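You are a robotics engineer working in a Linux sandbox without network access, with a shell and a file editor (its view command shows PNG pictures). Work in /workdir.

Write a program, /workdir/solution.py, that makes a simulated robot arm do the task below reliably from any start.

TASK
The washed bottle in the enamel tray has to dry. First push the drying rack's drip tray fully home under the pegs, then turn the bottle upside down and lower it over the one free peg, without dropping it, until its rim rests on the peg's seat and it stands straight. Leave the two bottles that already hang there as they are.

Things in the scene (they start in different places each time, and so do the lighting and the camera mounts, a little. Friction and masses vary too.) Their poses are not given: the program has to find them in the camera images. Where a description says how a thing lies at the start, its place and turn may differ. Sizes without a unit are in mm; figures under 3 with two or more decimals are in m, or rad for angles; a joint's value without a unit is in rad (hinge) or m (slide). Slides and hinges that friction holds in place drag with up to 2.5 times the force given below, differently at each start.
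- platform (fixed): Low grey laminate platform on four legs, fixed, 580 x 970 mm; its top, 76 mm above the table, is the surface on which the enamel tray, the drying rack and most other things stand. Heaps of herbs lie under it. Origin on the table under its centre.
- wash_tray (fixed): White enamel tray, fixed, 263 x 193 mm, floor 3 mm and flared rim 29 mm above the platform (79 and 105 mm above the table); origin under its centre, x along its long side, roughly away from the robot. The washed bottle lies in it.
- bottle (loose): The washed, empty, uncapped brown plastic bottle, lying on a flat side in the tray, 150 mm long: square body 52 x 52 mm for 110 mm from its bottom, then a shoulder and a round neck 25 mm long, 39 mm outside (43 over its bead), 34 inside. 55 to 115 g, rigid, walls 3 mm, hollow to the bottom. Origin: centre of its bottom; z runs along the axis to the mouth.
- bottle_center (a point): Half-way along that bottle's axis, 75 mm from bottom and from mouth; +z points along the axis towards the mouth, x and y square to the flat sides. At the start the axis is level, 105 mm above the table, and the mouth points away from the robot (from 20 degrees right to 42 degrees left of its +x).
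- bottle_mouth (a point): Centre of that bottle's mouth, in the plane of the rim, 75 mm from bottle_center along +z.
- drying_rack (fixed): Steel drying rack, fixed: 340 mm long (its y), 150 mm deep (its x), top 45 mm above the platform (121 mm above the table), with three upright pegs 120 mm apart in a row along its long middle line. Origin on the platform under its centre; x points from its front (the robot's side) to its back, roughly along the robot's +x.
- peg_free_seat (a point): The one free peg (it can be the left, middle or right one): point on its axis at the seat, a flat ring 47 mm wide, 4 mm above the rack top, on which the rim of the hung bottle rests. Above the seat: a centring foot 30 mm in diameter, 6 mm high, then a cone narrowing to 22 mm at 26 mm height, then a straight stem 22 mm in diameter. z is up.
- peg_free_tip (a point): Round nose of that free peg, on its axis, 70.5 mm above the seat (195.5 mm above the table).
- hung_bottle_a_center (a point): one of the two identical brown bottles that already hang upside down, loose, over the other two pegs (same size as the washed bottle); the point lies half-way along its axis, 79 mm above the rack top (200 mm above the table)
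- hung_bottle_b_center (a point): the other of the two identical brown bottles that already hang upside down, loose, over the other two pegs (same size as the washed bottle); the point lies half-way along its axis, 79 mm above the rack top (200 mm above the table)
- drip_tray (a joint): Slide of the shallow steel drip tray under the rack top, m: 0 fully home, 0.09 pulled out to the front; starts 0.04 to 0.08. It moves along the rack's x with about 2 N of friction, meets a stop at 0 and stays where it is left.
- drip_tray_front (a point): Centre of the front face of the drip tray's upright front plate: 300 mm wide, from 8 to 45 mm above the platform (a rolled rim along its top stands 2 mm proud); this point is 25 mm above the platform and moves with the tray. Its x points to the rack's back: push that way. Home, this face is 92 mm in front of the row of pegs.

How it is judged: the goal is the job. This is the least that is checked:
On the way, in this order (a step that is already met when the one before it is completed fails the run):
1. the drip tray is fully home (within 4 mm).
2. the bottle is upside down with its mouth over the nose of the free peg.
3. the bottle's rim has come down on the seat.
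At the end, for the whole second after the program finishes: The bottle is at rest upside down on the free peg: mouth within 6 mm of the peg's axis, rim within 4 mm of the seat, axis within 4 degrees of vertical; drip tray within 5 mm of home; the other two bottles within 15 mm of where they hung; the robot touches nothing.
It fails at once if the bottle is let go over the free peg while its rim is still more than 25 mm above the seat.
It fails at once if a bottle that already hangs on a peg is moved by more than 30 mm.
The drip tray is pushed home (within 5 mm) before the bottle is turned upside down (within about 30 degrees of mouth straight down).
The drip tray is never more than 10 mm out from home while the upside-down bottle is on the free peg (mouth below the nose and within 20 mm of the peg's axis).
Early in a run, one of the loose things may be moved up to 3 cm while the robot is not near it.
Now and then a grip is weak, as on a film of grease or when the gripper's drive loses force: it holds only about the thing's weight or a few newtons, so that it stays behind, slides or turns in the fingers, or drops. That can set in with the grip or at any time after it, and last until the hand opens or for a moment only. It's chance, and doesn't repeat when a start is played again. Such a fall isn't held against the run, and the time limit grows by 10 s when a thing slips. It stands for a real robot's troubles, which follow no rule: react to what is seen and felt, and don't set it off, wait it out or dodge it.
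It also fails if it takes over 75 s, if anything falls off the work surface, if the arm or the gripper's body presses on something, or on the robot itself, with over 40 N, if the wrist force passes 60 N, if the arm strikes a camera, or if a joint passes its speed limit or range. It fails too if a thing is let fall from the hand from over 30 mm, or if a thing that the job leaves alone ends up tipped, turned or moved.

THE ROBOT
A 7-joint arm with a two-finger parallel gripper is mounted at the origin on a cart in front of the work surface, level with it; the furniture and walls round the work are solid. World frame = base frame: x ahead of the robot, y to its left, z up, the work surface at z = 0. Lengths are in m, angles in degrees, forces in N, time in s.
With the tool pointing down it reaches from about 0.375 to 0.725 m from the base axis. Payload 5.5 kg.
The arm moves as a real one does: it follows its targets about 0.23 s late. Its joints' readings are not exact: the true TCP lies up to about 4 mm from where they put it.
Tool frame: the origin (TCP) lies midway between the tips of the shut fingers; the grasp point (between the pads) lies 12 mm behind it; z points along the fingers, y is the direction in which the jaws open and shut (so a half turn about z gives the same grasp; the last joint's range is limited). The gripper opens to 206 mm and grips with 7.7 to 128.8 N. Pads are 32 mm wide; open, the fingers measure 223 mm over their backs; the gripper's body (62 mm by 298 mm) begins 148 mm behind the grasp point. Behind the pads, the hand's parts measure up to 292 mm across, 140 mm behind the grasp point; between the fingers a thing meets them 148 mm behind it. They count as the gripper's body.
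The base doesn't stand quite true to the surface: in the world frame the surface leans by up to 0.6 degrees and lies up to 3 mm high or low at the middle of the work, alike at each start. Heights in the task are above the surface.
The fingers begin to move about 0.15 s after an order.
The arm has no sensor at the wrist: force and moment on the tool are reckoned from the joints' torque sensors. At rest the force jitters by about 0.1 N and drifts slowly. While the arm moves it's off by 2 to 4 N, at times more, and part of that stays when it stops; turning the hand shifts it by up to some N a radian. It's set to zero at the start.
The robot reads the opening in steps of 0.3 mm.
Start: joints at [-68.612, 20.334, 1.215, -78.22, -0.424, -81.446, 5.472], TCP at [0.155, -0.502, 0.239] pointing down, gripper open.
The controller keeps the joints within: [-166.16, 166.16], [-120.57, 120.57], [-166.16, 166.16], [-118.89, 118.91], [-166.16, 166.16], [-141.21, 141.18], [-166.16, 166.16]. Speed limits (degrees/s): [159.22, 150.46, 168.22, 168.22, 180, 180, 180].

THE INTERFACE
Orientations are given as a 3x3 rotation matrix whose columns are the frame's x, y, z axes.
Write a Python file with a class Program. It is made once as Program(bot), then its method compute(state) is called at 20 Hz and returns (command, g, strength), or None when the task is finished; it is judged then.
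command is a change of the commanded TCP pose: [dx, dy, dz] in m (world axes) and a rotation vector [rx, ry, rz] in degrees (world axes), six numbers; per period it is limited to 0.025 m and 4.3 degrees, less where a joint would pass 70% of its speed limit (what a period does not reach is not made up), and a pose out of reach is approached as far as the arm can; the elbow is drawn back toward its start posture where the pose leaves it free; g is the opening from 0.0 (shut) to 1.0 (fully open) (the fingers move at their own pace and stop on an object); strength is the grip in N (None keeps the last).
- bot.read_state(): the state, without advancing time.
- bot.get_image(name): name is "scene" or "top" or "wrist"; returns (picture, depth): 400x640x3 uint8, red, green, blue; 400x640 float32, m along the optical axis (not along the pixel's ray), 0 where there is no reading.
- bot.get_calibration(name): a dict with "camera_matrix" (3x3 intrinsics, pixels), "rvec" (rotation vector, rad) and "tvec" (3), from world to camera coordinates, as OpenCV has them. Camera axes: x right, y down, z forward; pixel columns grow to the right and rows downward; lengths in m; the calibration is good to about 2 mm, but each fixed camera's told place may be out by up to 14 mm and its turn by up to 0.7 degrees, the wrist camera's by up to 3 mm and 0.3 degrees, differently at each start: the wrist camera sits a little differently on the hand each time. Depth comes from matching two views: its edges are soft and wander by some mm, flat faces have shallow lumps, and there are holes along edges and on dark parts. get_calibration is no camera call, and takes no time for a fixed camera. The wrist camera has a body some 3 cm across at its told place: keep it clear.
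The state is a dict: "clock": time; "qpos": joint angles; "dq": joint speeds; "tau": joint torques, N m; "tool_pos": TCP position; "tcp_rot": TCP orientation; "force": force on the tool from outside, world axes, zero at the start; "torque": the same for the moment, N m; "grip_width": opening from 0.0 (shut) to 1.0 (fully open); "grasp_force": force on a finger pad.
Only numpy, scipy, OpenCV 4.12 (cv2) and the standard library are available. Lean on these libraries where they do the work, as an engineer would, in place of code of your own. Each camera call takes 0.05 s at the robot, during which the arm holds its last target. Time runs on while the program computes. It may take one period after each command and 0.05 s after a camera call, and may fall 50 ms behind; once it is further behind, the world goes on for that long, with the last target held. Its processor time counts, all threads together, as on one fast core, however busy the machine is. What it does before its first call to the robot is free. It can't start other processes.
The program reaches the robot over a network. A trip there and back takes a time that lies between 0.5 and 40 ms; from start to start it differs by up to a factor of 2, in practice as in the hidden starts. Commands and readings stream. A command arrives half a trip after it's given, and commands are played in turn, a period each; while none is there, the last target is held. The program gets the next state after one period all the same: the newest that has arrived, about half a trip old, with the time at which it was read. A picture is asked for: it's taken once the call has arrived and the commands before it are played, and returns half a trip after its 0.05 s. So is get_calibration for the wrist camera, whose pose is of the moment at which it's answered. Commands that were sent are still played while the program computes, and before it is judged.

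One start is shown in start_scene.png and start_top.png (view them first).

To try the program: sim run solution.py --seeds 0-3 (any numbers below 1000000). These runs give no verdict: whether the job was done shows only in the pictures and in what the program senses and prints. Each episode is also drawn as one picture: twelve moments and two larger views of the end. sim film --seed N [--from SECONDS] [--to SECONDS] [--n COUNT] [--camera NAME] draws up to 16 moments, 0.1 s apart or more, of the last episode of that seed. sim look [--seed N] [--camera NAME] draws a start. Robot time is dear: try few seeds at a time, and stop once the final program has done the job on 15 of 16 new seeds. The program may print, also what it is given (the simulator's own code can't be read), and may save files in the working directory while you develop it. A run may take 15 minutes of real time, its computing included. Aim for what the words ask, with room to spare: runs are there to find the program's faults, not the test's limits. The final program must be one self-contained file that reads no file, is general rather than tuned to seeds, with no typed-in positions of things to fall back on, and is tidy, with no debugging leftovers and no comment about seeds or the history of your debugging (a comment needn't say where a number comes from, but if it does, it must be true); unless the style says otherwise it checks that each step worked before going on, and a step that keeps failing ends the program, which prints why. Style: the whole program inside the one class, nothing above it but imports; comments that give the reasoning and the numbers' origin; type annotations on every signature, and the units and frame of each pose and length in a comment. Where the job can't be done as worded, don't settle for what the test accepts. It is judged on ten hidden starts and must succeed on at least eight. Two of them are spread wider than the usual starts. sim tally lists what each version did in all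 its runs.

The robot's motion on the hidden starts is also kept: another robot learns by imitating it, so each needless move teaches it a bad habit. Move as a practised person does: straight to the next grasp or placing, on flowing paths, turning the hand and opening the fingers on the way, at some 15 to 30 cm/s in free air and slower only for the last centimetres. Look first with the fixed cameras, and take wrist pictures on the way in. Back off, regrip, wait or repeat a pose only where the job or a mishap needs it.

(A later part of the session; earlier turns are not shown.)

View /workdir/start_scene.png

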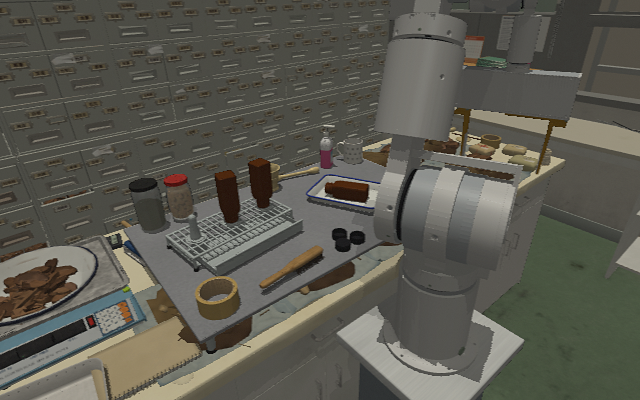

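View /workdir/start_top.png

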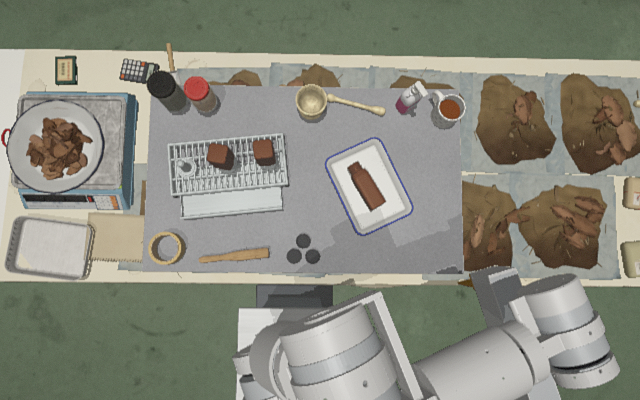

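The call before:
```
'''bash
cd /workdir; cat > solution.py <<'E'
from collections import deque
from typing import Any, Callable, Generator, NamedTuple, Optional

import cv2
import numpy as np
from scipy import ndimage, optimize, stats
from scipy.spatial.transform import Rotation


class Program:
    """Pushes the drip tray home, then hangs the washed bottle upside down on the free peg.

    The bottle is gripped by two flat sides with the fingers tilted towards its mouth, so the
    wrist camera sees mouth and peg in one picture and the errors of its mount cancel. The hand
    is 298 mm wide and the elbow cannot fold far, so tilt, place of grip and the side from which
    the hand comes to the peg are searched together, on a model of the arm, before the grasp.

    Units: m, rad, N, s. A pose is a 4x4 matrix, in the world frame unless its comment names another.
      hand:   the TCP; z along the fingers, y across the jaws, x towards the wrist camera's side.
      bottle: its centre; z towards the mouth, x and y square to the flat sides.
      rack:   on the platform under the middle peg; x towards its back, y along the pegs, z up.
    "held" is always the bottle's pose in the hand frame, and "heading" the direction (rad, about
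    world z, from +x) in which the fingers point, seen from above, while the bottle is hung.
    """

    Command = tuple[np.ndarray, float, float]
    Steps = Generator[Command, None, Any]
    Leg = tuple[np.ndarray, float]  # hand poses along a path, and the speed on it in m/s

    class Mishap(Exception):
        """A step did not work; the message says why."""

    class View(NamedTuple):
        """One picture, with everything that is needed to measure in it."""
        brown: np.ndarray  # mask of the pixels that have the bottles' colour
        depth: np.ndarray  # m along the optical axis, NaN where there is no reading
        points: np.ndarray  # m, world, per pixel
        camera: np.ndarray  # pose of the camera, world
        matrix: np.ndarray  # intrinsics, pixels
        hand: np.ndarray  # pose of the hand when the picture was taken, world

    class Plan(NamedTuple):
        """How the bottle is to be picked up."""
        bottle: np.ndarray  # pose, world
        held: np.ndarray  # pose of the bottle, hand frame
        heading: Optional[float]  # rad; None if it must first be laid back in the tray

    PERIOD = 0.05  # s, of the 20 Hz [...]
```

        self._go(self._route(self._end(), before, 0.10 * self.UP, -0.15 * grasp[:3, 2]),
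                 self._line(before, grasp, 0.13))
        self.plan = plan

    def _pick(self) -> Steps:
        """Follows the queued way to the bottle, corrects it by a wrist picture, and grips."""
        bottle, held, _ = self.plan
        self.opening = self.OPEN
        aimed = self._end()
        while self._distance(self.target, aimed) > 0.13:
            yield self._step()
        view = self._look("wrist")
        blobs = self._blobs(self._near(view, bottle, 0.05), 800)
        seen, share = self._fit_bottle(view, blobs[0], bottle) if blobs else (bottle, 0.0)
        self.note("refit", seen[:3, 3] - bottle[:3, 3], seen[:3, 2], bottle[:3, 2], share)
        if share < 0.7:
            raise self.Mishap("the bottle is not where it was")
        self.bottle = self._levelled(seen)
        grasp = self.bottle @ np.linalg.inv(held)
        if self._distance(grasp, aimed) < 0.015:
            self._amend(grasp, 7)
        else:  # too far off to be blended in before the fingertips come down beside the bottle
            self._halt()
            before = self._moved(grasp, -0.06 * grasp[:3, 2])
            self._go(self._line(self.target, before, 0.2), self._line(before, grasp, 0.13))
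        yield from self._finish()
        yield from self._wait(2)  # with the fingers' own 0.15 s, the arm's lag
        self.opening = 0.0
        for _ in range(16):
            yield self._step()
            if self.state["grasp_force"] > 0.5 * self.GRIP:
                break
        if abs(self._width() - self.WIDTH) > 0.004:
            raise self.Mishap(f"the fingers shut to {1000 * self._width():.0f} mm, not on the flat sides")
        # The jaws have centred the bottle and squared it to themselves.
        self.picked = self._hand()
        centre = self._local(self.picked, self.bottle[:3, 3])
        self.held = self._pose(held[:3, :3], centre * [1, 0, 1])

    def _carry(self, heading: float) -> Steps:
        """Turns the bottle over on the way to the peg, watching it for slips. Returns the heading."""
        # Something that lies on the rack is first lifted clear of the pegs.
        lift = 0.10 if self.bottle[2, 3] > self.rack[2, 3] + 0.06 else 0.03
        self._go_over_peg(heading, lift)
        while len(self.queue) and self.state["tool_pos"][2] < self.picked[2, 3] + 0.015:
            yield self._step()
        if self._see_held(self._look("wrist")):
            # Still low, where a new grip costs little and a fall would do no harm.
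            raise self.Mishap("the bottle slipped as it was lifted")
        while len(self.queue) > 30:
            yield from self._wait(min(22, len(self.queue) - 16))
            if self._see_held(self._look("wrist")):
                heading = self._adapt(heading)
            else:
                self._amend(self._hanging_pose(heading, self.HOVER), 12)
        yield from self._finish()
        return heading

    def _adapt(self, heading: float) -> float:
        """Aims anew after the bottle has moved in the fingers. Returns the heading."""
        hover = self._hanging_pose(heading, self.HOVER)
        room = self._hand_clearance(self._hanging_pose(heading, 0)[None], self.WIDTH, self._neighbours())[0]
        if self._angle(hover, self._end()) < np.radians(6) and room > 0.005:
            self._amend(hover, 8)
            return heading
        self._halt()
        heading = self._choose_heading(self.target[None], np.radians(self.state["qpos"])[None], self.held[None])[1]
        self._go_over_peg(heading, 0.02)
        return heading

    def _go_over_peg(self, heading: float, lift: float) -> None:
        """Queues the way to just above the peg's nose, beginning with a straight lift (m)."""
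        hover = self._hanging_pose(heading, self.HOVER)
        lifted, above = self._moved(self._end(), lift * self.UP), self._moved(hover, 0.025 * self.UP)
        self._go(self._line(self._end(), lifted, 0.15),
                 self._route(lifted, above, 0.14 * self.UP, 0.06 * self.UP),
                 self._line(above, hover, 0.08))

    def _align(self, heading: float) -> Steps:
        """Measures mouth and peg in one picture until they are in line. Returns the heading."""
        for _ in range(4):
            view = self._look("wrist")
            self._see_held(view)
            yield self._step()
            if self._mouth(self.bottle)[2] > self._seat()[2] + 0.045:  # or the neck hides the peg
                self._measure_peg(view)
            offset = self._mouth(self.bottle) - self._seat()
            self.note("align", offset, self.bottle[:3, 2])
            # The 34 mm mouth passes the 22 mm stem by 6 mm; that much is taken out on the way down.
            if np.hypot(*offset[:2]) < 0.007 and self._lean(self.bottle) < np.radians(5):
                return heading
            yield from self._settle()
            heading = self._adapt(heading)
            yield from self._finish()
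            yield from self._wait(3)
        raise self.Mishap("the mouth could not be brought in line with the peg")

    def _lower(self, heading: float) -> Steps:
        """Lowers the bottle over the peg until the seat is felt."""
        height = min(self.HOVER, (self._mouth(self._end() @ self.held) - self._seat())[2])  # m, rim above seat
        self._amend(self._hanging_pose(heading, height), 5)
        near = self._hanging_pose(heading, min(height, 0.005))
        self._go(self._line(self._end(), near, 0.075),
                 self._line(near, self._hanging_pose(heading, -0.006), self.CREEP))
        while len(self.queue) and self._bump()[2] < 5:
            yield self._step()
        self._halt(-self.UP)
        self.bottle = self._hand() @ self.held
        self.note("rim", self._mouth(self.bottle) - self._seat())
        if self._mouth(self.bottle)[2] > self._seat()[2] + 0.005:
            # Stopped early: either the bottle has slid down to the seat, or it is caught on the peg.
            yield from self._wait(2)
            self._see_held(self._look("wrist"))
            if not self._is_hung(self.bottle):
                raise self.Mishap("the bottle stopped short of the seat")

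    def _let_go(self) -> Steps:
        """Opens as far as the neighbours allow and draws the fingers off in their own plane."""
        room = self._hand_clearance(self.target[None], self.WIDTH, self._neighbours())[0]
        self.held = None
        self.opening = self.WIDTH + 2 * np.clip(room / 2, 0.003, 0.012)
        yield from self._open()
        away = self._moved(self._end(), 0.065 * self.UP - 0.05 * self.target[:3, 2])
        self._go(self._line(self._end(), away, 0.2))
        yield from self._finish()
        yield from self._wait(2)

    # ------------------------------------------------------------------ after a mishap

    def _recover(self) -> Steps:
        """Stops, lays down what is held, and lifts the empty hand clear."""
        self._halt()
        yield from self._settle()
        if self.held is not None:
            yield from self._lay_down(self.picked)
        if self.opening < self._width() - 0.01:  # the jaws are pressing on something
            self.opening = self._width() + 0.02
            yield from self._open()
        # Low enough to stay close, high enough for the wrist camera to see what lies below.
        on_rack = (np.abs(self._local(self.rack, self.target[:3, 3])[:2]) < [0.08, 0.19]).all()
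        rise = self.rack[2, 3] + (0.23 if on_rack else 0.13) - self.target[2, 3]
        if rise > 0.01:
            clear = self._moved(self.target, rise * self.UP - 0.4 * rise * self.target[:3, 2] * [1, 1, 0])
            self._go(self._line(self.target, clear, 0.2))
            yield from self._finish()

    def _lay_down(self, goal: np.ndarray) -> Steps:
        """Puts the bottle down with the hand at the goal (pose, world), or where it meets the floor."""
        # If it has turned in the fingers one end touches early, and it swings level on the way.
        bottle = goal @ self.held
        lowest = bottle[2, 3] - np.abs(bottle[2, :3]) @ self.BODY[0, 1]
        touch = self._moved(goal, (max(self.bed[2, 3] - self.WIDTH / 2 - lowest, 0) + 0.01) * self.UP)
        if self._distance(self.target, goal) < 0.15 and self._angle(self.target, goal) < np.radians(30):
            legs = [self._line(self.target, touch, 0.15)]
        else:
            lift = max(0.03, self._seat()[2] + self.HOVER - self._mouth(self.target @ self.held)[2])
            lifted = self._moved(self.target, lift * self.UP)
            above = self._moved(touch, 0.03 * self.UP)
            legs = [self._line(self.target, lifted, 0.1), self._route(lifted, above, 0.1 * self.UP, 0.15 * self.UP),
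                    self._line(above, touch, 0.12)]
        self._go(*legs, self._line(touch, goal, 0.04))
        while len(self.queue) and (self._bump()[2] < 8 or self.state["tool_pos"][2] > touch[2, 3] + 0.01):
            yield self._step()
        if len(self.queue):
            self._halt(-self.UP)
        yield from self._wait(2)
        self.bottle, self.held = self._hand() @ self.held, None
        self.opening = self.OPEN
        yield from self._open()

    def _search(self) -> Steps:
        """Finds the bottle from here, else from above where it was last seen, else from the start pose.

        Returns its pose (world) and the view that shows it.
        """
        bearing = np.arctan2(self.bottle[1, 3], self.bottle[0, 3])
        turn = Rotation.from_euler("z", bearing).as_matrix() * [1, -1, -1]
        lookout = self._pose(turn, 0.52 * turn[:, 0] + 0.36 * self.UP)  # mid-reach, above the hung bottles
        for place in (None, lookout, self.start):
            if place is not None:
                self.opening = self.OPEN
                self._go(self._route(self.target, place, 0.1 * self.UP, 0.1 * self.UP))
                yield from self._finish()
            yield from self._wait(3)
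            for name in ("wrist", "top"):
                view = self._look(name)
                try:
                    return self._find_bottle(view), view
                except self.Mishap:
                    continue
        raise self.Mishap("the bottle is nowhere to be seen")

    # ------------------------------------------------------------------ the rack and the bottle

    def _seat(self) -> np.ndarray:
        """Centre of the free peg's seat (m, world)."""
        return (self.rack @ [0, self.free * self.PITCH, self.SEAT, 1])[:3]

    def _neighbours(self) -> np.ndarray:
        """Points round the two hung bottles (m, world), on the 35 mm circle through their corners."""
        angle, height, peg = np.meshgrid(np.radians(np.arange(0, 360, 20)), [0.09, 0.12, self.LENGTH],
                                         [peg for peg in (-1, 0, 1) if peg != self.free])
        local = np.stack([0.035 * np.cos(angle), 0.035 * np.sin(angle) + peg * self.PITCH, self.SEAT + height], axis=-1)
        return local.reshape(-1, 3) @ self.rack[:3, :3].T + self.rack[:3, 3]

    def _mouth(self, bottle: np.ndarray) -> np.ndarray:
        """Centre of the mouth (m), in the frame that the bottle's pose is given in."""
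        return bottle[:3, 3] + self.LENGTH / 2 * bottle[:3, 2]

    @staticmethod
    def _lean(bottle: np.ndarray) -> float:
        """Angle (rad) between the bottle (pose, world) and mouth straight down."""
        return float(np.arccos(np.clip(-bottle[2, 2], -1, 1)))

    def _is_hung(self, bottle: np.ndarray) -> bool:
        """Whether the bottle (pose, world) stands on the free seat, as well as a picture can tell."""
        offset = self._mouth(bottle) - self._seat()
        return np.hypot(*offset[:2]) < 0.012 and offset[2] < 0.005 and self._lean(bottle) < np.radians(4)

    def _pushing_pose(self, face: float) -> np.ndarray:
        """Hand pose (world) that touches the tray's face where that is at x = face (m, rack frame)."""
        # The tips are 24 mm up, mid-plate, and meet the rim that stands 2 mm proud. Close to the
        # base the hand leans outward, so that the elbow keeps clear of its limit.
        for lean in np.radians(np.arange(10)):
            turn = Rotation.from_euler("y", lean).as_matrix() * [1, -1, -1]
            first = self.rack @ self._pose(turn, [self.front - 0.036, 0, 0.024])
            if self._posture(first)[1] > 0.46:
                break
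        return self.rack @ self._pose(turn, [face - self.PAD - 0.002 - 0.02 * lean, 0, 0.024])

    def _hanging_pose(self, heading: Any, height: float, held: Optional[np.ndarray] = None) -> np.ndarray:
        """Hand pose(s) (world) with the bottle upside down, its rim height (m) above the seat."""
        turn = Rotation.from_rotvec(np.multiply.outer(heading, self.UP)).as_matrix() * [-1, 1, -1]
        centre = self._seat() + (height + self.LENGTH / 2) * self.UP
        bottle = self._pose(turn, np.broadcast_to(centre, turn.shape[:-1]))
        return bottle @ np.linalg.inv(self.held if held is None else held)

    # ------------------------------------------------------------------ planning

    def _grip_pose(self, tilt: float, along: float, depth: float) -> np.ndarray:
        """The bottle's pose in the hand frame for a grasp from its +x side.

        The fingers lean towards the mouth by tilt (rad), cross the bottle at z = along (m, its
        frame) and reach past its axis by depth (m) with their lowest corner.
        """
        c, s = np.cos(tilt), np.sin(tilt)
        tip = self.PAD * abs(s) - depth
        return np.linalg.inv(self._pose([[s, 0, -c], [0, 1, 0], [c, 0, s]], [tip, 0, along + (0.006 - tip) * s / c]))

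    def _choose_grasp(self, bottle: np.ndarray, view: View) -> Plan:
        """Picks a grasp of the bottle (pose, world) that lets it be hung, or else laid back in the tray."""
        # Whatever lies close by; 5 mm are added because depth rounds off thin rims.
        close = view.points[np.linalg.norm(view.points[..., :2] - bottle[:2, 3], axis=-1) < 0.12]
        close = close[(np.abs(close[:, 2] - self.rack[2, 3] - 0.04) < 0.03)
                      & (self._bottle_gap(self._local(bottle, close)) > 0.012)]
        obstacles = np.r_[self._thin(close, 0.007) + 0.005 * self.UP, self.clutter, self._neighbours()]
        quarters = self._pose(Rotation.from_euler("z", [0, 90, 180, 270], degrees=True).as_matrix(), np.zeros((4, 3)))
        sides = [side for side in bottle @ quarters if side[2, 0] > -0.3 and abs(side[2, 1]) < 0.72]
        # 13 mm past the axis leaves 13 mm to the floor; at the axis the tips stay above the tray's rim.
        depths = (0.013, 0.005, -0.002)
        for depth in depths:
            # The centre of mass lies a little towards the bottom; a grip further that way
            # lifts the hand over the neighbours, a steeper tilt does too.
            helds = np.array([self._grip_pose(tilt, along, depth) for along in (-0.010, -0.030, -0.050)
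                              for tilt in np.radians(np.arange(0, 46, 5))])
            for side in sides:
                grasps = side @ np.linalg.inv(helds)
                fine, joints = self._reachable(self._end(), grasps, obstacles)
                rows = [row[good] for row, good in zip(np.arange(len(helds)).reshape(3, -1), fine.reshape(3, -1))]
                picks = np.unique([row[[0, len(row) // 2, -1]] for row in rows if len(row)])
                if not len(picks):
                    continue
                try:
                    index, heading = self._choose_heading(grasps[picks], joints[picks], helds[picks])
                except self.Mishap:
                    continue
                return self.Plan(side, helds[picks[index]], heading)
        for depth in depths:
            helds = np.array([flip @ self._grip_pose(tilt, -0.005, depth) for flip in quarters[::2]
                              for tilt in np.radians([0, 15, -15, 30, -30, -45])])
            laid = self.bed @ np.linalg.inv(helds)
            for side in sides:
                grasps = side @ np.linalg.inv(helds)
                fine = self._reachable(self._end(), grasps, obstacles)[0] & self._reachable(self._end(), laid, self.clutter)[0]
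                if fine.any():
                    steepest = np.argmin(np.where(fine, grasps[:, 2, 2] + laid[:, 2, 2], np.inf))
                    return self.Plan(side, helds[steepest], None)
        raise self.Mishap("there is no free grasp of the bottle within reach")

    def _reachable(self, start: np.ndarray, grasps: np.ndarray, obstacles: np.ndarray) -> tuple[np.ndarray, np.ndarray]:
        """Which grasps (hand poses, world) are free of obstacles (m, world) and in reach; and their joints."""
        joints = self._predict(np.radians(self.state["qpos"]), self._swing(start, grasps, 0, 0, 10), 7)[-1]
        fine = self._slack(joints) > np.radians(2)
        for back in (0, 0.05):
            if fine.any():
                poses = self._pose(grasps[fine, :3, :3], grasps[fine, :3, 3] - back * grasps[fine, :3, 2])
                fine[fine] = self._hand_clearance(poses, self.OPEN, obstacles) > 0.004
        return fine, joints

    def _choose_heading(self, starts: np.ndarray, joints: np.ndarray, helds: np.ndarray) -> tuple[int, float]:
        """Of several grips (hand poses, joints, held poses) picks the best one and its heading."""
        # Pointing straight out from the base, a near-level hand would put the wrist closer to
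        # the shoulder than the elbow can fold: it has to come in from the left or the right.
        seat = self._seat()
        headings = np.arctan2(seat[1], seat[0]) + np.radians(np.r_[-75:-33:3, 26:63:3])
        which, heading = (grid.ravel() for grid in np.meshgrid(np.arange(len(helds)), headings))
        ends = self._hanging_pose(heading, 0, helds[which])
        room = self._hand_clearance(ends, self.WIDTH, self._neighbours())
        keep = (room > 0.004) & (ends[:, 2, 2] < 0.05)
        if not keep.any():
            raise self.Mishap("the hand has no room at the peg with this grip")
        which, heading, ends, room = which[keep], heading[keep], ends[keep], room[keep]
        descent = np.array([self._hanging_pose(heading, height, helds[which]) for height in (0.11, 0.08, 0.04, 0)])
        path = np.concatenate([self._swing(starts[which], descent[0], 0.2 * self.UP, 0.2 * self.UP, 9), descent[1:]])
        angles = self._predict(joints[which], path, 9)
        slack = self._slack(angles[1:]).min(0)
        # The cost is in seconds: the way's duration, and penalties for less than 30 mm of room,
        # less than 6 degrees to a joint's limit, a hand lower than 25 degrees above level, and
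        # a grip far from the centre of mass, about which a weak grip lets the bottle swing.
        lever = np.abs(np.linalg.inv(helds)[which, 2, 3] + 0.02 * ends[:, 2, 2])
        cost = (self._durations(path, angles, self.FAST).sum(0) + 4 * np.maximum(1 - room / 0.03, 0) ** 2
                + 1.5 * np.maximum(1 - slack / np.radians(6), 0) ** 2 + 3 * np.maximum(ends[:, 2, 2] + 0.42, 0)
                + 20 * lever)
        for i in np.argsort(cost):
            if slack[i] > 0 and self._hand_clearance(ends[i][None], self.WIDTH, self.clutter)[0] > 0.015:
                self.note("plan", np.array([room[i], np.degrees(slack[i]), lever[i], np.degrees(np.arcsin(-ends[i, 2, 2])), np.degrees(heading[i]), self.free]))
                return which[i], heading[i]
        raise self.Mishap("the arm cannot turn the bottle over the peg with this grip")

    def _route(self, start: np.ndarray, end: np.ndarray, leave: np.ndarray, arrive: np.ndarray) -> Leg:
        """The lowest arc between two hand poses (world) that passes things by 3 cm, or as its ends do.

        It sets out along leave and comes in from arrive (m, world), less so on a short way.
        """
        scale = np.clip(np.linalg.norm((end - start)[:2, 3]) / 0.25, 0.2, 1)
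        groups = (self._neighbours(), self.clutter[self.clutter[:, 2] > self.rack[2, 3] + 0.06])
        for rise in np.arange(0, 0.25, 0.04):
            bends = (scale * leave + rise * self.UP, scale * arrive + rise * self.UP)
            poses = self._swing(start, end, *bends, 18)
            gaps = [self._hand_clearance(poses, self._width(), points) for points in groups]
            if self.held is not None:
                gaps += [self._clearance(poses @ self.held, self.BODY, points) for points in groups]
            if all(gap.min() > min(0.03, gap[0] - 0.003, gap[-1] - 0.003) for gap in gaps):
                break
        self.note("rise", rise)
        return self._swing(start, end, *bends, 36), self.FAST

    def _hand_clearance(self, poses: np.ndarray, opening: float, points: np.ndarray) -> np.ndarray:
        """Least distance (m) from the hand at each pose to the points (world), for an opening (m)."""
        # Centres and half sizes (m, hand frame), from the description and from depth pictures.
        boxes = np.array([[[0, opening / 2 + 0.005, -0.072], [self.PAD, 0.005, 0.072]],  # fingers
                          [[0, 0, -0.152], [0.028, opening / 2 + 0.043, 0.009]],  # their brackets
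                          [[0, 0, -0.220], [0.031, 0.149, 0.060]],  # gripper's body
                          [[0.067, 0, -0.257], [0.02, 0.025, 0.02]],  # camera
                          [[0, 0, -0.470], [0.075, 0.145, 0.055]]])  # wrist
        return self._clearance(poses, boxes, points)

    def _clearance(self, poses: np.ndarray, boxes: np.ndarray, points: np.ndarray) -> np.ndarray:
        """Least distance (m) from boxes, mirrored in y and carried at each pose, to points or platform."""
        local = (poses[:, :3, :3].transpose(0, 2, 1) @ (points.T - poses[:, :3, 3:])).astype(np.float32)
        local[:, 1] = np.abs(local[:, 1])
        squares = [(np.maximum(np.abs(local - centre[:, None]) - half[:, None], 0) ** 2).sum(1).min(1, initial=1)
                   for centre, half in boxes.astype(np.float32)]
        upward = poses[:, 2, :3]
        lowest = poses[:, 2, 3:] + (upward * [1, 0, 1]) @ boxes[:, 0].T - np.abs(upward) @ (boxes[:, 1] + boxes[:, 0] * [0, 1, 0]).T
        return np.minimum(np.sqrt(np.min(squares, axis=0)), lowest.min(1) - self.rack[2, 3])

    # ------------------------------------------------------------------ seeing

    def _look(self, name: str) -> View:
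        """Takes a picture; the hand may be moving."""
        before, hand = self.state["clock"], self._hand()
        picture, depth = self.bot.get_image(name)
        self.state = self.bot.read_state()
        # The call lasts a period, and the picture is from its beginning.
        share = 1 - self.PERIOD / max(self.state["clock"] - before, self.PERIOD)
        return self._view(name, picture, depth, self._blend(hand, self._hand(), np.array([share]))[0])

    def _view(self, name: str, picture: np.ndarray, depth: np.ndarray, hand: np.ndarray) -> View:
        """Turns a picture, taken with the hand at this pose (world), into a View."""
        camera = hand @ self.mounts[name] if name == "wrist" else self.mounts[name]
        depth = np.where(depth > 0, depth, np.float32(np.nan))
        points = cv2.transform(self.rays[name] * depth[..., None], camera[:3])
        # The bottles' hue measured 11 (of 180) in light and in shade, the fingers' 20.
        hsv = cv2.cvtColor(cv2.GaussianBlur(picture, (3, 3), 0.6), cv2.COLOR_RGB2HSV)
        brown = cv2.morphologyEx(cv2.inRange(hsv, (4, 80, 8), (14, 255, 255)), cv2.MORPH_CLOSE, np.ones((3, 3)))
        return self.View(brown > 0, depth, points, camera, self.matrices[name], hand)

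    def _survey(self) -> None:
        """Finds platform, rack, free peg, drip tray, bottle and clutter with the top camera."""
        view = self._look("top")
        # The platform is the main plane in reach; making it level takes out the camera's tilt and height.
        points = view.points[::4, ::4].reshape(-1, 3)
        points = points[(np.abs(points[:, 2] - self.PLATFORM) < 0.035) & (np.hypot(*points[:, :2].T) < 0.8)]
        design = np.c_[points[:, :2], np.ones(len(points))]
        heights = points[:, 2] - np.median(points[:, 2])
        for band in (0.012, 0.008, 0.005, 0.004):
            plane = np.linalg.lstsq(design[np.abs(heights) < band], points[np.abs(heights) < band, 2], rcond=None)[0]
            heights = points[:, 2] - design @ plane
        shear = np.eye(4)
        shear[2] = -plane[0], -plane[1], 1, self.PLATFORM - plane[2]
        self.mounts["top"] = shear @ self.mounts["top"]
        view = view._replace(points=cv2.transform(view.points, shear[:3]), camera=self.mounts["top"])

        # The hung bottles are two brown patches at a known height, one or two pitches apart.
        heights = view.points[..., 2] - self.PLATFORM
        patches = self._blobs(view.brown & (np.abs(heights - self.SEAT - self.LENGTH) < 0.016), 100)
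        tops = [np.percentile(view.points[patch][:, :2], [5, 95], axis=0).mean(0) for patch in patches]
        pairs = [(a, b) for a in tops for b in tops
                 if a[1] < b[1] and abs(abs(np.linalg.norm(b - a) / self.PITCH - 1.5) - 0.5) < 0.17]
        if not pairs:
            raise self.Mishap("the two hung bottles were not found")
        right, left = pairs[0]
        row, middle = (left - right) / np.linalg.norm(left - right), (left + right) / 2
        if np.linalg.norm(left - right) < 1.5 * self.PITCH:  # the free peg is on the side where the rack goes on
            raised = view.points[np.abs(heights - 0.07) < 0.05][:, :2]
            counts = [np.sum(np.linalg.norm(raised - middle - side * 1.5 * self.PITCH * row, axis=1) < 0.04)
                      for side in (-1, 1)]
            self.free = 1 if counts[1] > counts[0] else -1
        self.rack = self._pose([[row[1], row[0], 0], [-row[0], row[1], 0], [0, 0, 1]],
                               [*(middle + self.free * self.PITCH / 2 * row), self.PLATFORM])
        self.front = self._fit_edge(view, -self.HOME - 0.105, -self.HOME + 0.01, 0.018)[0]
        self.bed = self.bottle = self._find_bottle(view)

        # Clutter: what stands 35 to 215 mm high, except the arm, the bottle and what is on the rack.
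        points = view.points[::2, ::2].reshape(-1, 3)
        points = points[(np.abs(points[:, 2] - self.PLATFORM - 0.125) < 0.09)
                        & (np.abs(np.hypot(*points[:, :2].T) - 0.6) < 0.35)]
        on_rack = (np.abs(self._local(self.rack, points)[:, :2]) < [0.06, 0.18]).all(1)
        keep = (~(on_rack & (points[:, 2] > self._seat()[2])) & (self._bottle_gap(self._local(self.bed, points)) > 0.02)
                & (np.linalg.norm(points - view.hand[:3, 3], axis=1) > 0.15))
        self.clutter = self._thin(points[keep], 0.018)

    def _fit_edge(self, view: View, first: float, last: float, height: float) -> tuple[float, float]:
        """The foremost edge above a height between x = first and last (m, rack frame).

        Returns its x (m) in the middle of the rack and its turn (rad) against the rack's y.
        """
        points = self._local(self.rack, view.points[np.abs(view.points[..., 2] - self.rack[2, 3] - height - 0.012) < 0.012])
        points = points[(points[:, 0] > first) & (points[:, 0] < last) & (np.abs(points[:, 1]) < 0.135)]
        strips = np.floor(points[:, 1] / 0.015)
        edge = np.array([(np.partition(points[strips == strip, 0], 2)[2], 0.015 * (strip + 0.5))
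                         for strip in np.unique(strips) if np.sum(strips == strip) > 4])
        if len(edge) < 6:
            raise self.Mishap("the front of the rack was not seen")
        slope, place = stats.siegelslopes(*edge.T)
        return float(place), -float(np.arctan(slope))

    def _measure_tray(self, view: View) -> None:
        """Corrects the rack's height, turn and distance, and the tray's face, by a wrist picture."""
        points = self._local(self.rack, view.points[::3, ::3].reshape(-1, 3))
        floor = points[(points[:, 0] < self.front - 0.02) & (np.abs(points[:, 2]) < 0.015), 2]
        if len(floor) > 50:
            self._shift_scene(np.median(floor) * self.UP)
        front, turn = self._fit_edge(view, self.front - 0.035, self.front + 0.035, 0.034)
        self.note("tray", self.front, front, np.degrees(turn), len(floor))
        self.rack = self.rack @ self._pose(Rotation.from_euler("z", turn).as_matrix(), np.zeros(3))
        # The rack is 150 mm deep, so its front bar is 75 mm from the pegs.
        depth = self._fit_edge(view, front + 0.014, -0.04, 0.034)[0] + 0.075
        self._shift_scene(depth * self.rack[:3, 0])
        self.front = front - depth + 0.002
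        self.note("depth", depth, self.front)

    def _measure_peg(self, view: View) -> None:
        """Fits the free peg's cone, stem and nose to a wrist picture and moves the rack to match."""
        seat = self._seat()
        points = view.points[~view.brown & (np.abs(view.points[..., 2] - seat[2] - 0.048) < 0.028)] - seat
        points = points[np.hypot(*points[:, :2].T) < 0.04]
        if len(points) < 100:
            raise self.Mishap("the free peg was not seen")
        points = points[::len(points) // 400 + 1]

        def gaps(shift: np.ndarray) -> np.ndarray:
            """Distances (m) to the peg moved by shift (m, world); its height is loosely tied down."""
            x, y, z = (points - shift).T
            radius = np.interp(z, [0.006, 0.026], [0.015, 0.011])
            return np.r_[np.sqrt(x * x + y * y + np.maximum(z - self.PEG + 0.011, 0) ** 2) - radius, 0.1 * shift[2]]

        sight = seat - view.camera[:3, 3]  # only the near side is seen, so the axis lies behind the points
        guess = (np.median(points, axis=0) + 0.008 * sight / np.linalg.norm(sight)) * [1, 1, 0]
        fit = optimize.least_squares(gaps, guess, loss="cauchy", f_scale=0.001, x_scale=0.01, max_nfev=12)
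        self.note("peg", len(points), fit.x, np.mean(np.abs(fit.fun) < 0.002))
        if np.mean(np.abs(fit.fun) < 0.002) < 0.5:
            raise self.Mishap("what was seen at the free peg does not look like it")
        self._shift_scene(fit.x)

    def _shift_scene(self, shift: np.ndarray) -> None:
        """Moves all that the top camera told by the error (m, world) that the wrist camera found."""
        self.rack, self.bed = self._moved(self.rack, shift), self._moved(self.bed, shift)
        self.mounts["top"] = self._moved(self.mounts["top"], shift)
        self.clutter = self.clutter + shift

    def _find_bottle(self, view: View) -> np.ndarray:
        """The washed bottle's pose (world), wherever and however it lies or stands."""
        mask = view.brown.copy()
        local = self._local(self.rack, view.points[mask])
        hung = np.min([np.hypot(local[:, 0], local[:, 1] - peg * self.PITCH) for peg in (-1, 0, 1) if peg != self.free], axis=0)
        mask[mask] = (np.abs(local[:, 2] - 0.11) < 0.10) & (hung > 0.048) & (np.hypot(*view.points[mask][:, :2].T) < 0.88)
        for blob in self._blobs(mask, 200)[:5]:
            points = view.points[blob].astype(float)
            fits = [self._fit_bottle(view, blob, guess) for guess in self._guesses(points)]
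            bottle, share = fits[int(np.argmax([share for _, share in fits]))]
            self.note("find", bottle[:3, 3], bottle[:3, 2], bottle[:3, 0], np.array([share for _, share in fits]), self._is_shown(view, bottle))
            if share > 0.7 and self._is_shown(view, bottle):
                return self._levelled(bottle)
        raise self.Mishap("the bottle was not found")

    def _guesses(self, points: np.ndarray) -> list[np.ndarray]:
        """Bottle poses (world) that might explain a brown patch's points (m, world)."""
        centre = points.mean(0)
        axis = np.linalg.svd(points - centre, full_matrices=False)[2][0]
        first, last = np.percentile((points - centre) @ axis, [1, 99])
        guesses = []
        top = np.percentile(points[:, 2], 95)
        if top > self.rack[2, 3] + 0.135:  # it may be standing
            place, _, angle = cv2.minAreaRect(points[points[:, 2] > top - 0.015, :2].astype(np.float32))
            turn = Rotation.from_euler("z", angle, degrees=True).as_matrix()
            guesses += [self._pose(turn * [sign, 1, sign], [*place, top - self.LENGTH / 2]) for sign in (-1, 1)]
        if abs(axis[2]) < 0.95:
            across = np.cross(axis, self.UP) / np.hypot(*axis[:2])
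            upper = np.cross(across, axis)
            # Where part of it is hidden, either end of the patch may be the true one.
            places = [(first + last) / 2] if last - first > 0.125 else [first + self.LENGTH / 2, last - self.LENGTH / 2]
            guesses += [self._pose(np.c_[upper, sign * across, sign * axis], centre + place * axis - 0.021 * upper)
                        for place in places for sign in (1, -1)]
        return guesses or [self.bottle]

    def _is_shown(self, view: View, bottle: np.ndarray) -> bool:
        """Whether a bottle (pose, world) looks brown all along its axis, wherever it is not hidden."""
        axis = self._local(view.camera, bottle[:3, 3] + np.linspace(-0.066, 0.066, 15)[:, None] * bottle[:3, 2])
        column, row, _ = np.round(axis @ view.matrix.T / axis[:, 2:]).astype(int).T
        inside = (column >= 0) & (column < 640) & (row >= 0) & (row < 400)
        pixels = row[inside], column[inside]
        brown, hidden = view.brown[pixels], view.depth[pixels] < axis[inside, 2] - 0.06
        return brown.sum() >= 7 and np.sum(~brown & ~hidden) <= 1

    def _levelled(self, bottle: np.ndarray) -> np.ndarray:
        """The pose (world) made exactly level if it is nearly so: it then lies on a flat side."""
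        if abs(bottle[2, 2]) > np.sin(np.radians(5)) or np.abs(bottle[2, :2]).max() < np.cos(np.radians(15)):
            return bottle
        axis = bottle[:3, 2] * [1, 1, 0] / np.hypot(*bottle[:2, 2])
        return self._pose(np.c_[self.UP, np.cross(axis, self.UP), axis], bottle[:3, 3])

    def _near(self, view: View, bottle: np.ndarray, reach: float) -> np.ndarray:
        """Mask of the brown pixels within reach (m) of the bottle (pose, world)."""
        mask = view.brown.copy()
        mask[mask] = self._bottle_gap(self._local(bottle, view.points[mask])) < reach
        return mask

    def _see_held(self, view: View) -> bool:
        """Measures the bottle in the hand anew, and tells whether it has slipped."""
        # It can only be between the planes of the pads, and can slide there or turn about their normal.
        mask = view.brown.copy()
        local = self._local(view.hand, view.points[mask])
        mask[mask] = (np.abs(local[:, 1]) < self.WIDTH / 2 + 0.008) & (np.linalg.norm(local, axis=1) < self.LENGTH)
        blobs = self._blobs(mask, 1000)
        best, bottle = 0.0, self.bottle
        for turn in np.radians([0, 30, -30, 60, -60, 90, -90, 130, -130, 180]) if blobs else ():
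            swung = self._pose(Rotation.from_euler("y", turn).as_matrix(), np.zeros(3))
            fit, share = self._fit_bottle(view, blobs[0], view.hand @ swung @ self.held, (0, 1, 2, 4))
            if share > best:
                best, bottle = share, fit
            if best > 0.88:
                break
        if best < 0.7:
            raise self.Mishap("the bottle is no longer seen between the fingers")
        before, self.held, self.bottle = self.held, np.linalg.inv(view.hand) @ bottle, bottle
        self.note("held", self.held[:3, 3] - before[:3, 3], np.degrees(self._angle(before, self.held)), best, self.state["grasp_force"])
        # Pictures of a firm grip differ by up to about 3 mm and 2 degrees.
        return self._distance(before, self.held) > 0.007 or self._angle(before, self.held) > np.radians(5)

    def _fit_bottle(self, view: View, mask: np.ndarray, guess: np.ndarray,
                    loose: tuple[int, ...] = (0, 1, 2, 3, 4, 5)) -> tuple[np.ndarray, float]:
        """Fits the bottle's shape to the depth and the outline of the masked pixels.

        loose lists which of its own x, y, z shifts and x, y, z turns may change. Returns the
        pose (world) and the share of the measurements that agree with it.
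        """
        left, top, width, height = cv2.boundingRect(mask.astype(np.uint8))
        left, top = max(left - 12, 0), max(top - 12, 0)
        crop = np.s_[top:top + height + 24, left:left + width + 24]
        own, brown, depth = mask[crop].astype(np.uint8), view.brown[crop].astype(np.uint8), view.depth[crop]
        square, window, far = np.ones((3, 3)), np.ones((15, 15)), np.float32(9)
        # Depth is soft at edges, so the surface comes from well inside the patch...
        inner = cv2.erode(cv2.morphologyEx(own, cv2.MORPH_CLOSE, square), square, iterations=3) & own
        surface = view.points[crop][inner > 0]
        if len(surface) < 40:
            return guess, 0.0
        surface = surface[::len(surface) // 220 + 1].astype(float)
        # ...and the outline from colour, but only where what lies beside it is further away.
        beside = cv2.erode(np.where(cv2.dilate(brown, square, iterations=4) > 0, far, np.nan_to_num(depth, nan=far)), window)
        outline = ((brown > cv2.erode(brown, square)) & (cv2.dilate(own, square, iterations=3) > 0)
                   & (beside < far) & (beside > cv2.erode(np.where(own > 0, depth, far), window) + 0.003))
        row, column = np.nonzero(outline)
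        pixels = np.c_[column + left, row + top, np.ones(len(row))][::len(row) // 130 + 1]
        rays = pixels @ np.linalg.inv(view.matrix).T @ view.camera[:3, :3].T
        rays /= np.linalg.norm(rays, axis=1, keepdims=True)
        eye, pose = view.camera[:3, 3], guess
        noise = 0.0007 + 0.001 * self._distance(view.camera, guess)  # m; it grows with the range
        weights = np.r_[np.full(len(surface), 0.6), np.ones(len(rays))]
        spread = np.eye(6)[list(loose)] * [1, 1, 1, 20, 20, 20]  # turns count as shifts at 5 cm

        def gaps(step: np.ndarray) -> np.ndarray:
            """Distances (m) of the points from the bottle moved by step, and a slight pull to stay."""
            move = step @ spread
            return np.r_[weights * self._bottle_gap((points - move[:3]) @ cv2.Rodrigues(move[3:])[0]), 0.2 * step]

        for loss, scale in (("soft_l1", 10 * noise), ("soft_l1", 3 * noise), ("soft_l1", noise), ("cauchy", noise)):
            # A ray of the outline must graze the bottle where it comes closest to it.
            ranges = np.full(len(rays), self._distance(view.camera, pose))
            for spacing in (0.01, 0.0012):
                tried = ranges[:, None] + spacing * np.arange(-8, 9)
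                closest = self._bottle_gap(self._local(pose, eye + rays[:, None] * tried[..., None])).argmin(1)
                ranges = tried[np.arange(len(rays)), closest]
            points = self._local(pose, np.r_[surface, eye + rays * ranges[:, None]])
            fit = optimize.least_squares(gaps, np.zeros(len(loose)), loss=loss, f_scale=scale, max_nfev=3)
            move = fit.x @ spread
            pose = pose @ self._pose(cv2.Rodrigues(move[3:])[0], move[:3])
        return pose, float(np.mean(np.abs(fit.fun[:len(points)]) < 2 * noise))

    def _bottle_gap(self, points: np.ndarray) -> np.ndarray:
        """Signed distance (m) of points (m, bottle frame) from the bottle's outside."""
        # A square with round corners that becomes the round neck between 110 and 125 mm from
        # the bottom. The corners' 7 mm and the shoulder's curve are read off wrist pictures.
        along, stations = points[..., 2] + self.LENGTH / 2, [0.110, 0.118, 0.125]
        half = np.interp(along, stations, [0.026, 0.024, 0.020])
        corner = np.interp(along, stations, [0.007, 0.014, 0.020])
        x, y = np.abs(points[..., 0]) - half + corner, np.abs(points[..., 1]) - half + corner
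        side = np.hypot(np.maximum(x, 0), np.maximum(y, 0)) + np.minimum(np.maximum(x, y), 0) - corner
        end = np.abs(points[..., 2]) - self.LENGTH / 2
        return np.hypot(np.maximum(side, 0), np.maximum(end, 0)) + np.minimum(np.maximum(side, end), 0)

    @staticmethod
    def _blobs(mask: np.ndarray, least: int) -> list[np.ndarray]:
        """Masks of the connected patches of at least so many pixels, the largest first."""
        _, labels, info, _ = cv2.connectedComponentsWithStats(mask.astype(np.uint8))
        areas = info[:, cv2.CC_STAT_AREA]
        return [labels == i for i in np.argsort(-areas) if i and areas[i] >= least]

    @staticmethod
    def _thin(points: np.ndarray, cell: float) -> np.ndarray:
        """One of the points (m) from each cube of this size (m)."""
        return points[np.unique(np.round(points / cell) @ [1e6, 1e3, 1], return_index=True)[1]]

    # ------------------------------------------------------------------ moving

    def _step(self) -> Command:
        """This period's command: the next queued pose, or the last one again. Watches for trouble."""
        if self.held is not None and self._width() < 0.02:  # less than any part of the bottle
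            self.bottle, self.held = self._hand() @ self.held, None
            raise self.Mishap("the bottle has slid out of the fingers")
        if len(self.queue) > 1 and np.linalg.norm(self._bump()) > 35:
            self._halt(-self._bump() / np.linalg.norm(self._bump()))
            self.forces.extend([self.state["force"]] * 10)
            raise self.Mishap("the hand ran into something")
        pose = self.queue[0] if len(self.queue) else self.target
        self.queue = self.queue[1:]
        shift = pose[:3, 3] - self.target[:3, 3]
        turn = Rotation.from_matrix(pose[:3, :3] @ self.target[:3, :3].T).as_rotvec(degrees=True)
        share = 1 / max(1, np.linalg.norm(shift) / 0.0245, np.linalg.norm(turn) / 4.25)  # a period's limits
        self.target = self._blend(self.target, pose, np.array([share]))[0]
        return share * np.r_[shift, turn], self.opening / self.STROKE, self.GRIP

    def _wait(self, periods: int) -> Steps:
        """Goes on for so many periods."""
        for _ in range(periods):
            yield self._step()

    def _finish(self) -> Steps:
        """Goes on to the end of the queue."""
        while len(self.queue):
            yield self._step()

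    def _settle(self) -> Steps:
        """Lets the arm catch up; if it has not, the controller cut commands short, so start from where it is."""
        yield from self._wait(6)
        if self._distance(self.target, self._hand()) > 0.008 or self._angle(self.target, self._hand()) > np.radians(2):
            yield from self._wait(4)
            if self._distance(self.target, self._hand()) > 0.006 or self._angle(self.target, self._hand()) > np.radians(2):
                self.target = self._hand()

    def _open(self) -> Steps:
        """Waits for the jaws to reach the commanded opening."""
        for _ in range(20):
            if self._width() > self.opening - 0.003:
                return
            yield self._step()
        raise self.Mishap("the fingers did not open")

    def _halt(self, pressing: Optional[np.ndarray] = None) -> None:
        """Drops the queue. After a contact it also takes back the target's lead along pressing (unit, world)."""
        self.queue = self.queue[:min(len(self.queue), 1)]
        if pressing is None:
            self.queue = self.queue if len(self.queue) and self._distance(self.queue[0], self.target) < 0.02 else self.queue[:0]
            return
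        lead = max((self.target[:3, 3] - self.state["tool_pos"]) @ pressing, 0)
        self.queue = self._moved(self.target, -lead * pressing)[None]

    def _bump(self) -> np.ndarray:
        """Rise of the force (N, world) over that of a moment ago; its zero wanders by 10 N and more."""
        return self.forces[-1] - np.median(list(self.forces)[:7], axis=0)

    def _end(self) -> np.ndarray:
        """The hand pose (world) at the end of the queue."""
        return self.queue[-1] if len(self.queue) else self.target

    def _overlay(self, track: np.ndarray, delay: int) -> None:
        """Adds a motion (hand poses from the queue's end on, world) to the queue, after delay periods."""
        end = self._end()
        ticks = np.arange(max(delay + len(track), len(self.queue)))
        old = np.concatenate([self.queue, end[None]])[np.minimum(ticks, len(self.queue))]
        new = np.concatenate([end[None], track])[np.clip(ticks + 1 - delay, 0, len(track))]
        self.queue = self._pose(new[:, :3, :3] @ end[:3, :3].T @ old[:, :3, :3],
                                old[:, :3, 3] + new[:, :3, 3] - end[:3, 3])

    def _amend(self, goal: np.ndarray, periods: int) -> None:
        """Bends the queued motion over the next periods so that it ends at the goal (hand pose, world)."""
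        periods = max(periods, int(self._distance(goal, self._end()) / 0.004))
        share = np.arange(1, periods + 1) / periods
        self._overlay(self._blend(self._end(), goal, share ** 2 * (3 - 2 * share)), 0)

    def _go(self, *legs: Leg) -> None:
        """Queues legs as one flowing motion that takes over as the present one slows down."""
        path = np.concatenate([legs[0][0][:1]] + [poses[1:] for poses, _ in legs])
        speeds = np.concatenate([np.full(len(poses) - 1, speed) for poses, speed in legs])
        whole = np.concatenate([self.target[None], self.queue[::5], path])
        joints = self._predict(np.radians(self.state["qpos"]), whole[:, None], 1.5)[-len(path):, 0]
        self.note("go", np.degrees(self._slack(joints).min()))
        times = np.r_[0, np.cumsum(self._durations(path, joints, speeds))]
        quaternions = Rotation.from_matrix(path[:, :3, :3]).as_quat()
        quaternions[1:] *= np.cumprod(np.sign(np.sum(quaternions[1:] * quaternions[:-1], axis=1)))[:, None]
        # Averaging over half a second rounds the corners and eases the start and the stop.
        window = np.hanning(13)
        ticks = np.arange(-4, times[-1] / self.PERIOD + 6) * self.PERIOD
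        samples = np.array([np.interp(ticks, times, column) for column in np.c_[path[:, :3, 3], quaternions].T]).T
        samples = ndimage.convolve1d(samples, window / window.sum(), axis=0, mode="nearest")
        self._overlay(self._pose(Rotation.from_quat(samples[:, 3:]).as_matrix(), samples[:, :3]), max(len(self.queue) - 10, 0))

    def _durations(self, path: np.ndarray, joints: np.ndarray, speed: Any) -> np.ndarray:
        """Time (s) for each stretch of a path (hand poses and joint angles) at this speed (m/s)."""
        return np.max([np.linalg.norm(np.diff(path[..., :3, 3], axis=0), axis=-1) / speed,
                       self._angle(path[:-1], path[1:]) / self.TURN,
                       (np.abs(np.diff(joints, axis=0)) / self.RATES).max(-1)], axis=0)

    def _line(self, start: np.ndarray, end: np.ndarray, speed: float) -> Leg:
        """A straight leg between two hand poses (world) at this speed (m/s)."""
        return self._blend(start, end, np.linspace(0, 1, 4)), speed

    def _swing(self, start: np.ndarray, end: np.ndarray, leave: Any, arrive: Any, count: int) -> np.ndarray:
        """Poses on a Bezier arc between hand poses (world), with handles leave and arrive (m, world).

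        The hand turns evenly in the numbers of _posture. That keeps the wrist at a distance from
        the shoulder that the elbow allows, which the shortest turn would not.
        """
        start, end = np.broadcast_arrays(start, end)
        u = np.linspace(0, 1, count).reshape(-1, *[1] * (start.ndim - 1))
        a, b = start[..., :3, 3], end[..., :3, 3]
        place = (1 - u) ** 3 * a + 3 * u * (1 - u) ** 2 * (a + leave) + 3 * u * u * (1 - u) * (b + arrive) + u ** 3 * b
        radius = np.linalg.norm(place[..., :2], axis=-1, keepdims=True)  # go round the base, not past it
        place[..., :2] *= np.maximum(1, np.minimum(np.minimum(radius[0], radius[-1]), 0.45) / radius)
        first, last = self._posture(start), self._posture(end)
        angles = first + u * u * (3 - 2 * u) * (last - first)
        # A wrist that swings sideways folds the elbow further, so give it 2 cm more per rad midway.
        span = angles[..., 1] + 0.02 * np.sin(np.pi * u[..., 0]) * np.abs(last - first)[..., 0]
        frame, reach = self._sight(place)
        tool = self.LINKS[6, 2]
        angles[..., 1] = np.arccos(np.clip((reach ** 2 + tool ** 2 - span ** 2) / (2 * reach * tool), -1, 1))
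        turns = Rotation.from_euler("ZYZ", angles.reshape(-1, 3)).as_matrix().reshape(frame.shape)
        return self._pose(frame @ turns * [-1, -1, 1], place)

    def _sight(self, place: np.ndarray) -> tuple[np.ndarray, np.ndarray]:
        """Frame with z from the shoulder to a place (m, world) and y level; and that distance (m)."""
        ahead = place - self.LINKS[0, 2] * self.UP
        reach = np.linalg.norm(ahead, axis=-1)
        ahead = ahead / reach[..., None]
        left = np.cross(self.UP, ahead)
        left /= np.linalg.norm(left, axis=-1, keepdims=True)
        return np.stack([np.cross(left, ahead), left, ahead], axis=-1), reach

    def _posture(self, poses: np.ndarray) -> np.ndarray:
        """For hand poses (world): the wrist's swing about the line from shoulder to TCP (rad),
        its distance from the shoulder (m), and the hand's roll (rad)."""
        frame = self._sight(poses[..., :3, 3])[0]
        turns = np.swapaxes(frame, -1, -2) @ poses[..., :3, :3] * [-1, -1, 1]
        angles = Rotation.from_matrix(turns.reshape(-1, 3, 3)).as_euler("ZYZ").reshape(frame.shape[:-1])
        wrist = poses[..., :3, 3] - self.LINKS[6, 2] * poses[..., :3, 2]
        angles[..., 1] = np.linalg.norm(wrist - self.LINKS[0, 2] * self.UP, axis=-1)
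        return angles

    def _predict(self, joints: np.ndarray, path: np.ndarray, periods: float) -> np.ndarray:
        """The joint angles (rad) that the controller will take along several paths at once.

        path holds hand poses (world) by step and by path, so many periods apart; joints is where they start.
        """
        joints = np.broadcast_to(joints, (path.shape[1], 7))
        result = []
        for step, poses in enumerate(np.concatenate([path, path[-1:], path[-1:]])):  # two more to converge
            turns = Rotation.from_rotvec((joints[..., None] * self.AXES).reshape(-1, 3)).as_matrix().reshape(-1, 7, 3, 3)
            for i in range(1, 7):
                turns[:, i] = turns[:, i - 1] @ turns[:, i]
            axes = (turns @ self.AXES[..., None])[..., 0]
            levers = np.cumsum((turns @ self.LINKS[..., None])[:, ::-1, :, 0], axis=1)[:, ::-1]  # joint to TCP
            jacobian = np.concatenate([np.cross(axes, levers), axes], axis=2).transpose(0, 2, 1)
            left = poses[:, :3, :3] @ (turns[:, 6] * [-1, -1, 1]).transpose(0, 2, 1)
            error = np.c_[poses[:, :3, 3] - levers[:, 0], Rotation.from_matrix(left).as_rotvec()]
            pull = (0 < step < len(path)) * periods * self.ELBOW_PULL * (self.rest - joints)
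            gram = jacobian @ jacobian.transpose(0, 2, 1) + 1e-4 * np.eye(6)
            move = jacobian.transpose(0, 2, 1) @ np.linalg.solve(gram, error[..., None] - jacobian @ pull[..., None])
            joints = joints + pull + move[..., 0]
            result.append(joints)
        return np.array(result[:len(path) - 1] + result[-1:])

    def _slack(self, joints: np.ndarray) -> np.ndarray:
        """Least angle (rad) left to a joint's range, or to an elbow bent by only 25 degrees."""
        return np.minimum((self.RANGES - np.abs(joints)).min(-1), -joints[..., 3] - np.radians(25))

    # ------------------------------------------------------------------ poses

    def _hand(self) -> np.ndarray:
        """The hand's pose (world) as last read."""
        return self._pose(self.state["tcp_rot"], self.state["tool_pos"])

    def _width(self) -> float:
        """The opening (m) as last read."""
        return self.state["grip_width"] * self.STROKE

    @staticmethod
    def _pose(turn: Any, place: Any) -> np.ndarray:
        """Pose(s) from rotation matrices and positions (m)."""
        pose = np.zeros(np.shape(place)[:-1] + (4, 4))
        pose[..., :3, :3], pose[..., :3, 3], pose[..., 3, 3] = turn, place, 1
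        return pose

    def _moved(self, pose: np.ndarray, shift: np.ndarray) -> np.ndarray:
        """The pose moved by shift (m, world)."""
        return self._pose(pose[:3, :3], pose[:3, 3] + shift)

    def _blend(self, start: np.ndarray, end: np.ndarray, shares: np.ndarray) -> np.ndarray:
        """Poses at these shares of the straight way between two poses."""
        first = Rotation.from_matrix(start[:3, :3])
        turn = (Rotation.from_matrix(end[:3, :3]) * first.inv()).as_rotvec()
        return self._pose((Rotation.from_rotvec(shares[:, None] * turn) * first).as_matrix(),
                          start[:3, 3] + shares[:, None] * (end[:3, 3] - start[:3, 3]))

    @staticmethod
    def _distance(a: np.ndarray, b: np.ndarray) -> float:
        """Distance (m) between two poses."""
        return float(np.linalg.norm(a[:3, 3] - b[:3, 3]))

    @staticmethod
    def _angle(a: np.ndarray, b: np.ndarray) -> Any:
        """Angle(s) (rad) between poses."""
        return np.arccos(np.clip((np.sum(a[..., :3, :3] * b[..., :3, :3], axis=(-1, -2)) - 1) / 2, -1, 1))

    @staticmethod
    def _local(pose: np.ndarray, points: np.ndarray) -> np.ndarray:
        """Points (m, world) in the pose's frame."""
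        return (points - pose[:3, 3]) @ pose[:3, :3]
E
python3 - <<'E'
s=open('/workdir/solution.py').read()
a=s.index("        self.queue = self.queue[:min(len(self.queue), 1)]");b=s.index("    def _bump(")
s=s[:a]+'''        self.queue = self.queue[:0]
        if pressing is not None:
            lead = max((self.target[:3, 3] - self.state["tool_pos"]) @ pressing, 0)
            self.queue = self._moved(self.target, -lead * pressing)[None]

'''+s[b:]
s=s.replace('''        self._halt()
        yield from self._settle()
        if self.held is not None:''','''        self.queue = self.queue[:1]  # at most the step that eases off a contact
        yield from self._settle()
        if self.held is not None:''')
open('/workdir/solution.py','w').write(s)
w=open('/workdir/dev/wrap.txt').read()
w=w.replace("    def _view(","    def note(s,*a): print('%.2f'%s.state['clock'],*[round(float(x),4) if isinstance(x,(float,np.floating)) else x for x in a])\n    def _view(").replace("seat=s.seat","seat=s._seat(), free=s.free")
open('/workdir/dev/wrap.txt','w').write(w)
E
cd dev; python3 - <<'E'
s=open('off.py').read()
s=s[:s.index("if __name__")].replace("np.set_print","Program.note=lambda s,*a:print('   ',*a)\nnp.set_print").replace("p._swing(p.target,T)","p._swing(p.target,T,0,0,36)")
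s+='''if __name__=='__main__':
  for d in caps:
    p=Program(Bot(d));t=time.process_time();p._survey();t1=time.process_time()
    print('rack',p.rack[:3,3],p.rack[:2,0],'front',p.front,len(p.clutter),t1-t)
    teleport(p,p._pushing_pose(p.front-.018))
    t=time.process_time();v=p._look('top');b=p._find_bottle(v);t1=time.process_time();p._head_for(b,v);print(t1-t,time.process_time()-t1)
    teleport(p,p._end());p.held=p.plan.held
    t=time.process_time();p._go_over_peg(p.plan.heading,.03);print(len(p.queue)*.05,time.process_time()-t)
'''
open('off.py','w').write(s)
E
export OMP_NUM_THREADS=1 OPENBLAS_NUM_THREADS=1; python3 off.py
```

```text
    find [ 0.4996 -0.1631  0.1049] [ 0.9471  0.3207 -0.0147] [-0.0558  0.2096  0.9762] [0.8902 0.9583] False
    find [0.5574 0.7002 0.0996] [ 0.5326 -0.8075  0.2533] [-0.7821 -0.3553  0.5119] [0.8835 0.9709 0.9029 0.932 ] False
Traceback (most recent call last):
  File "/workdir/dev/off.py", line 17, in <module>
    p=Program(Bot(d));t=time.process_time();p._survey();t1=time.process_time()
                                            ~~~~~~~~~^^
  File "/workdir/solution.py", line 647, in _survey
    self.bed = self.bottle = self._find_bottle(view)
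                             ~~~~~~~~~~~~~~~~~^^^^^^
  File "/workdir/solution.py", line 730, in _find_bottle
    raise self.Mishap("the bottle was not found")
solution.Program.Mishap: the bottle was not found
```

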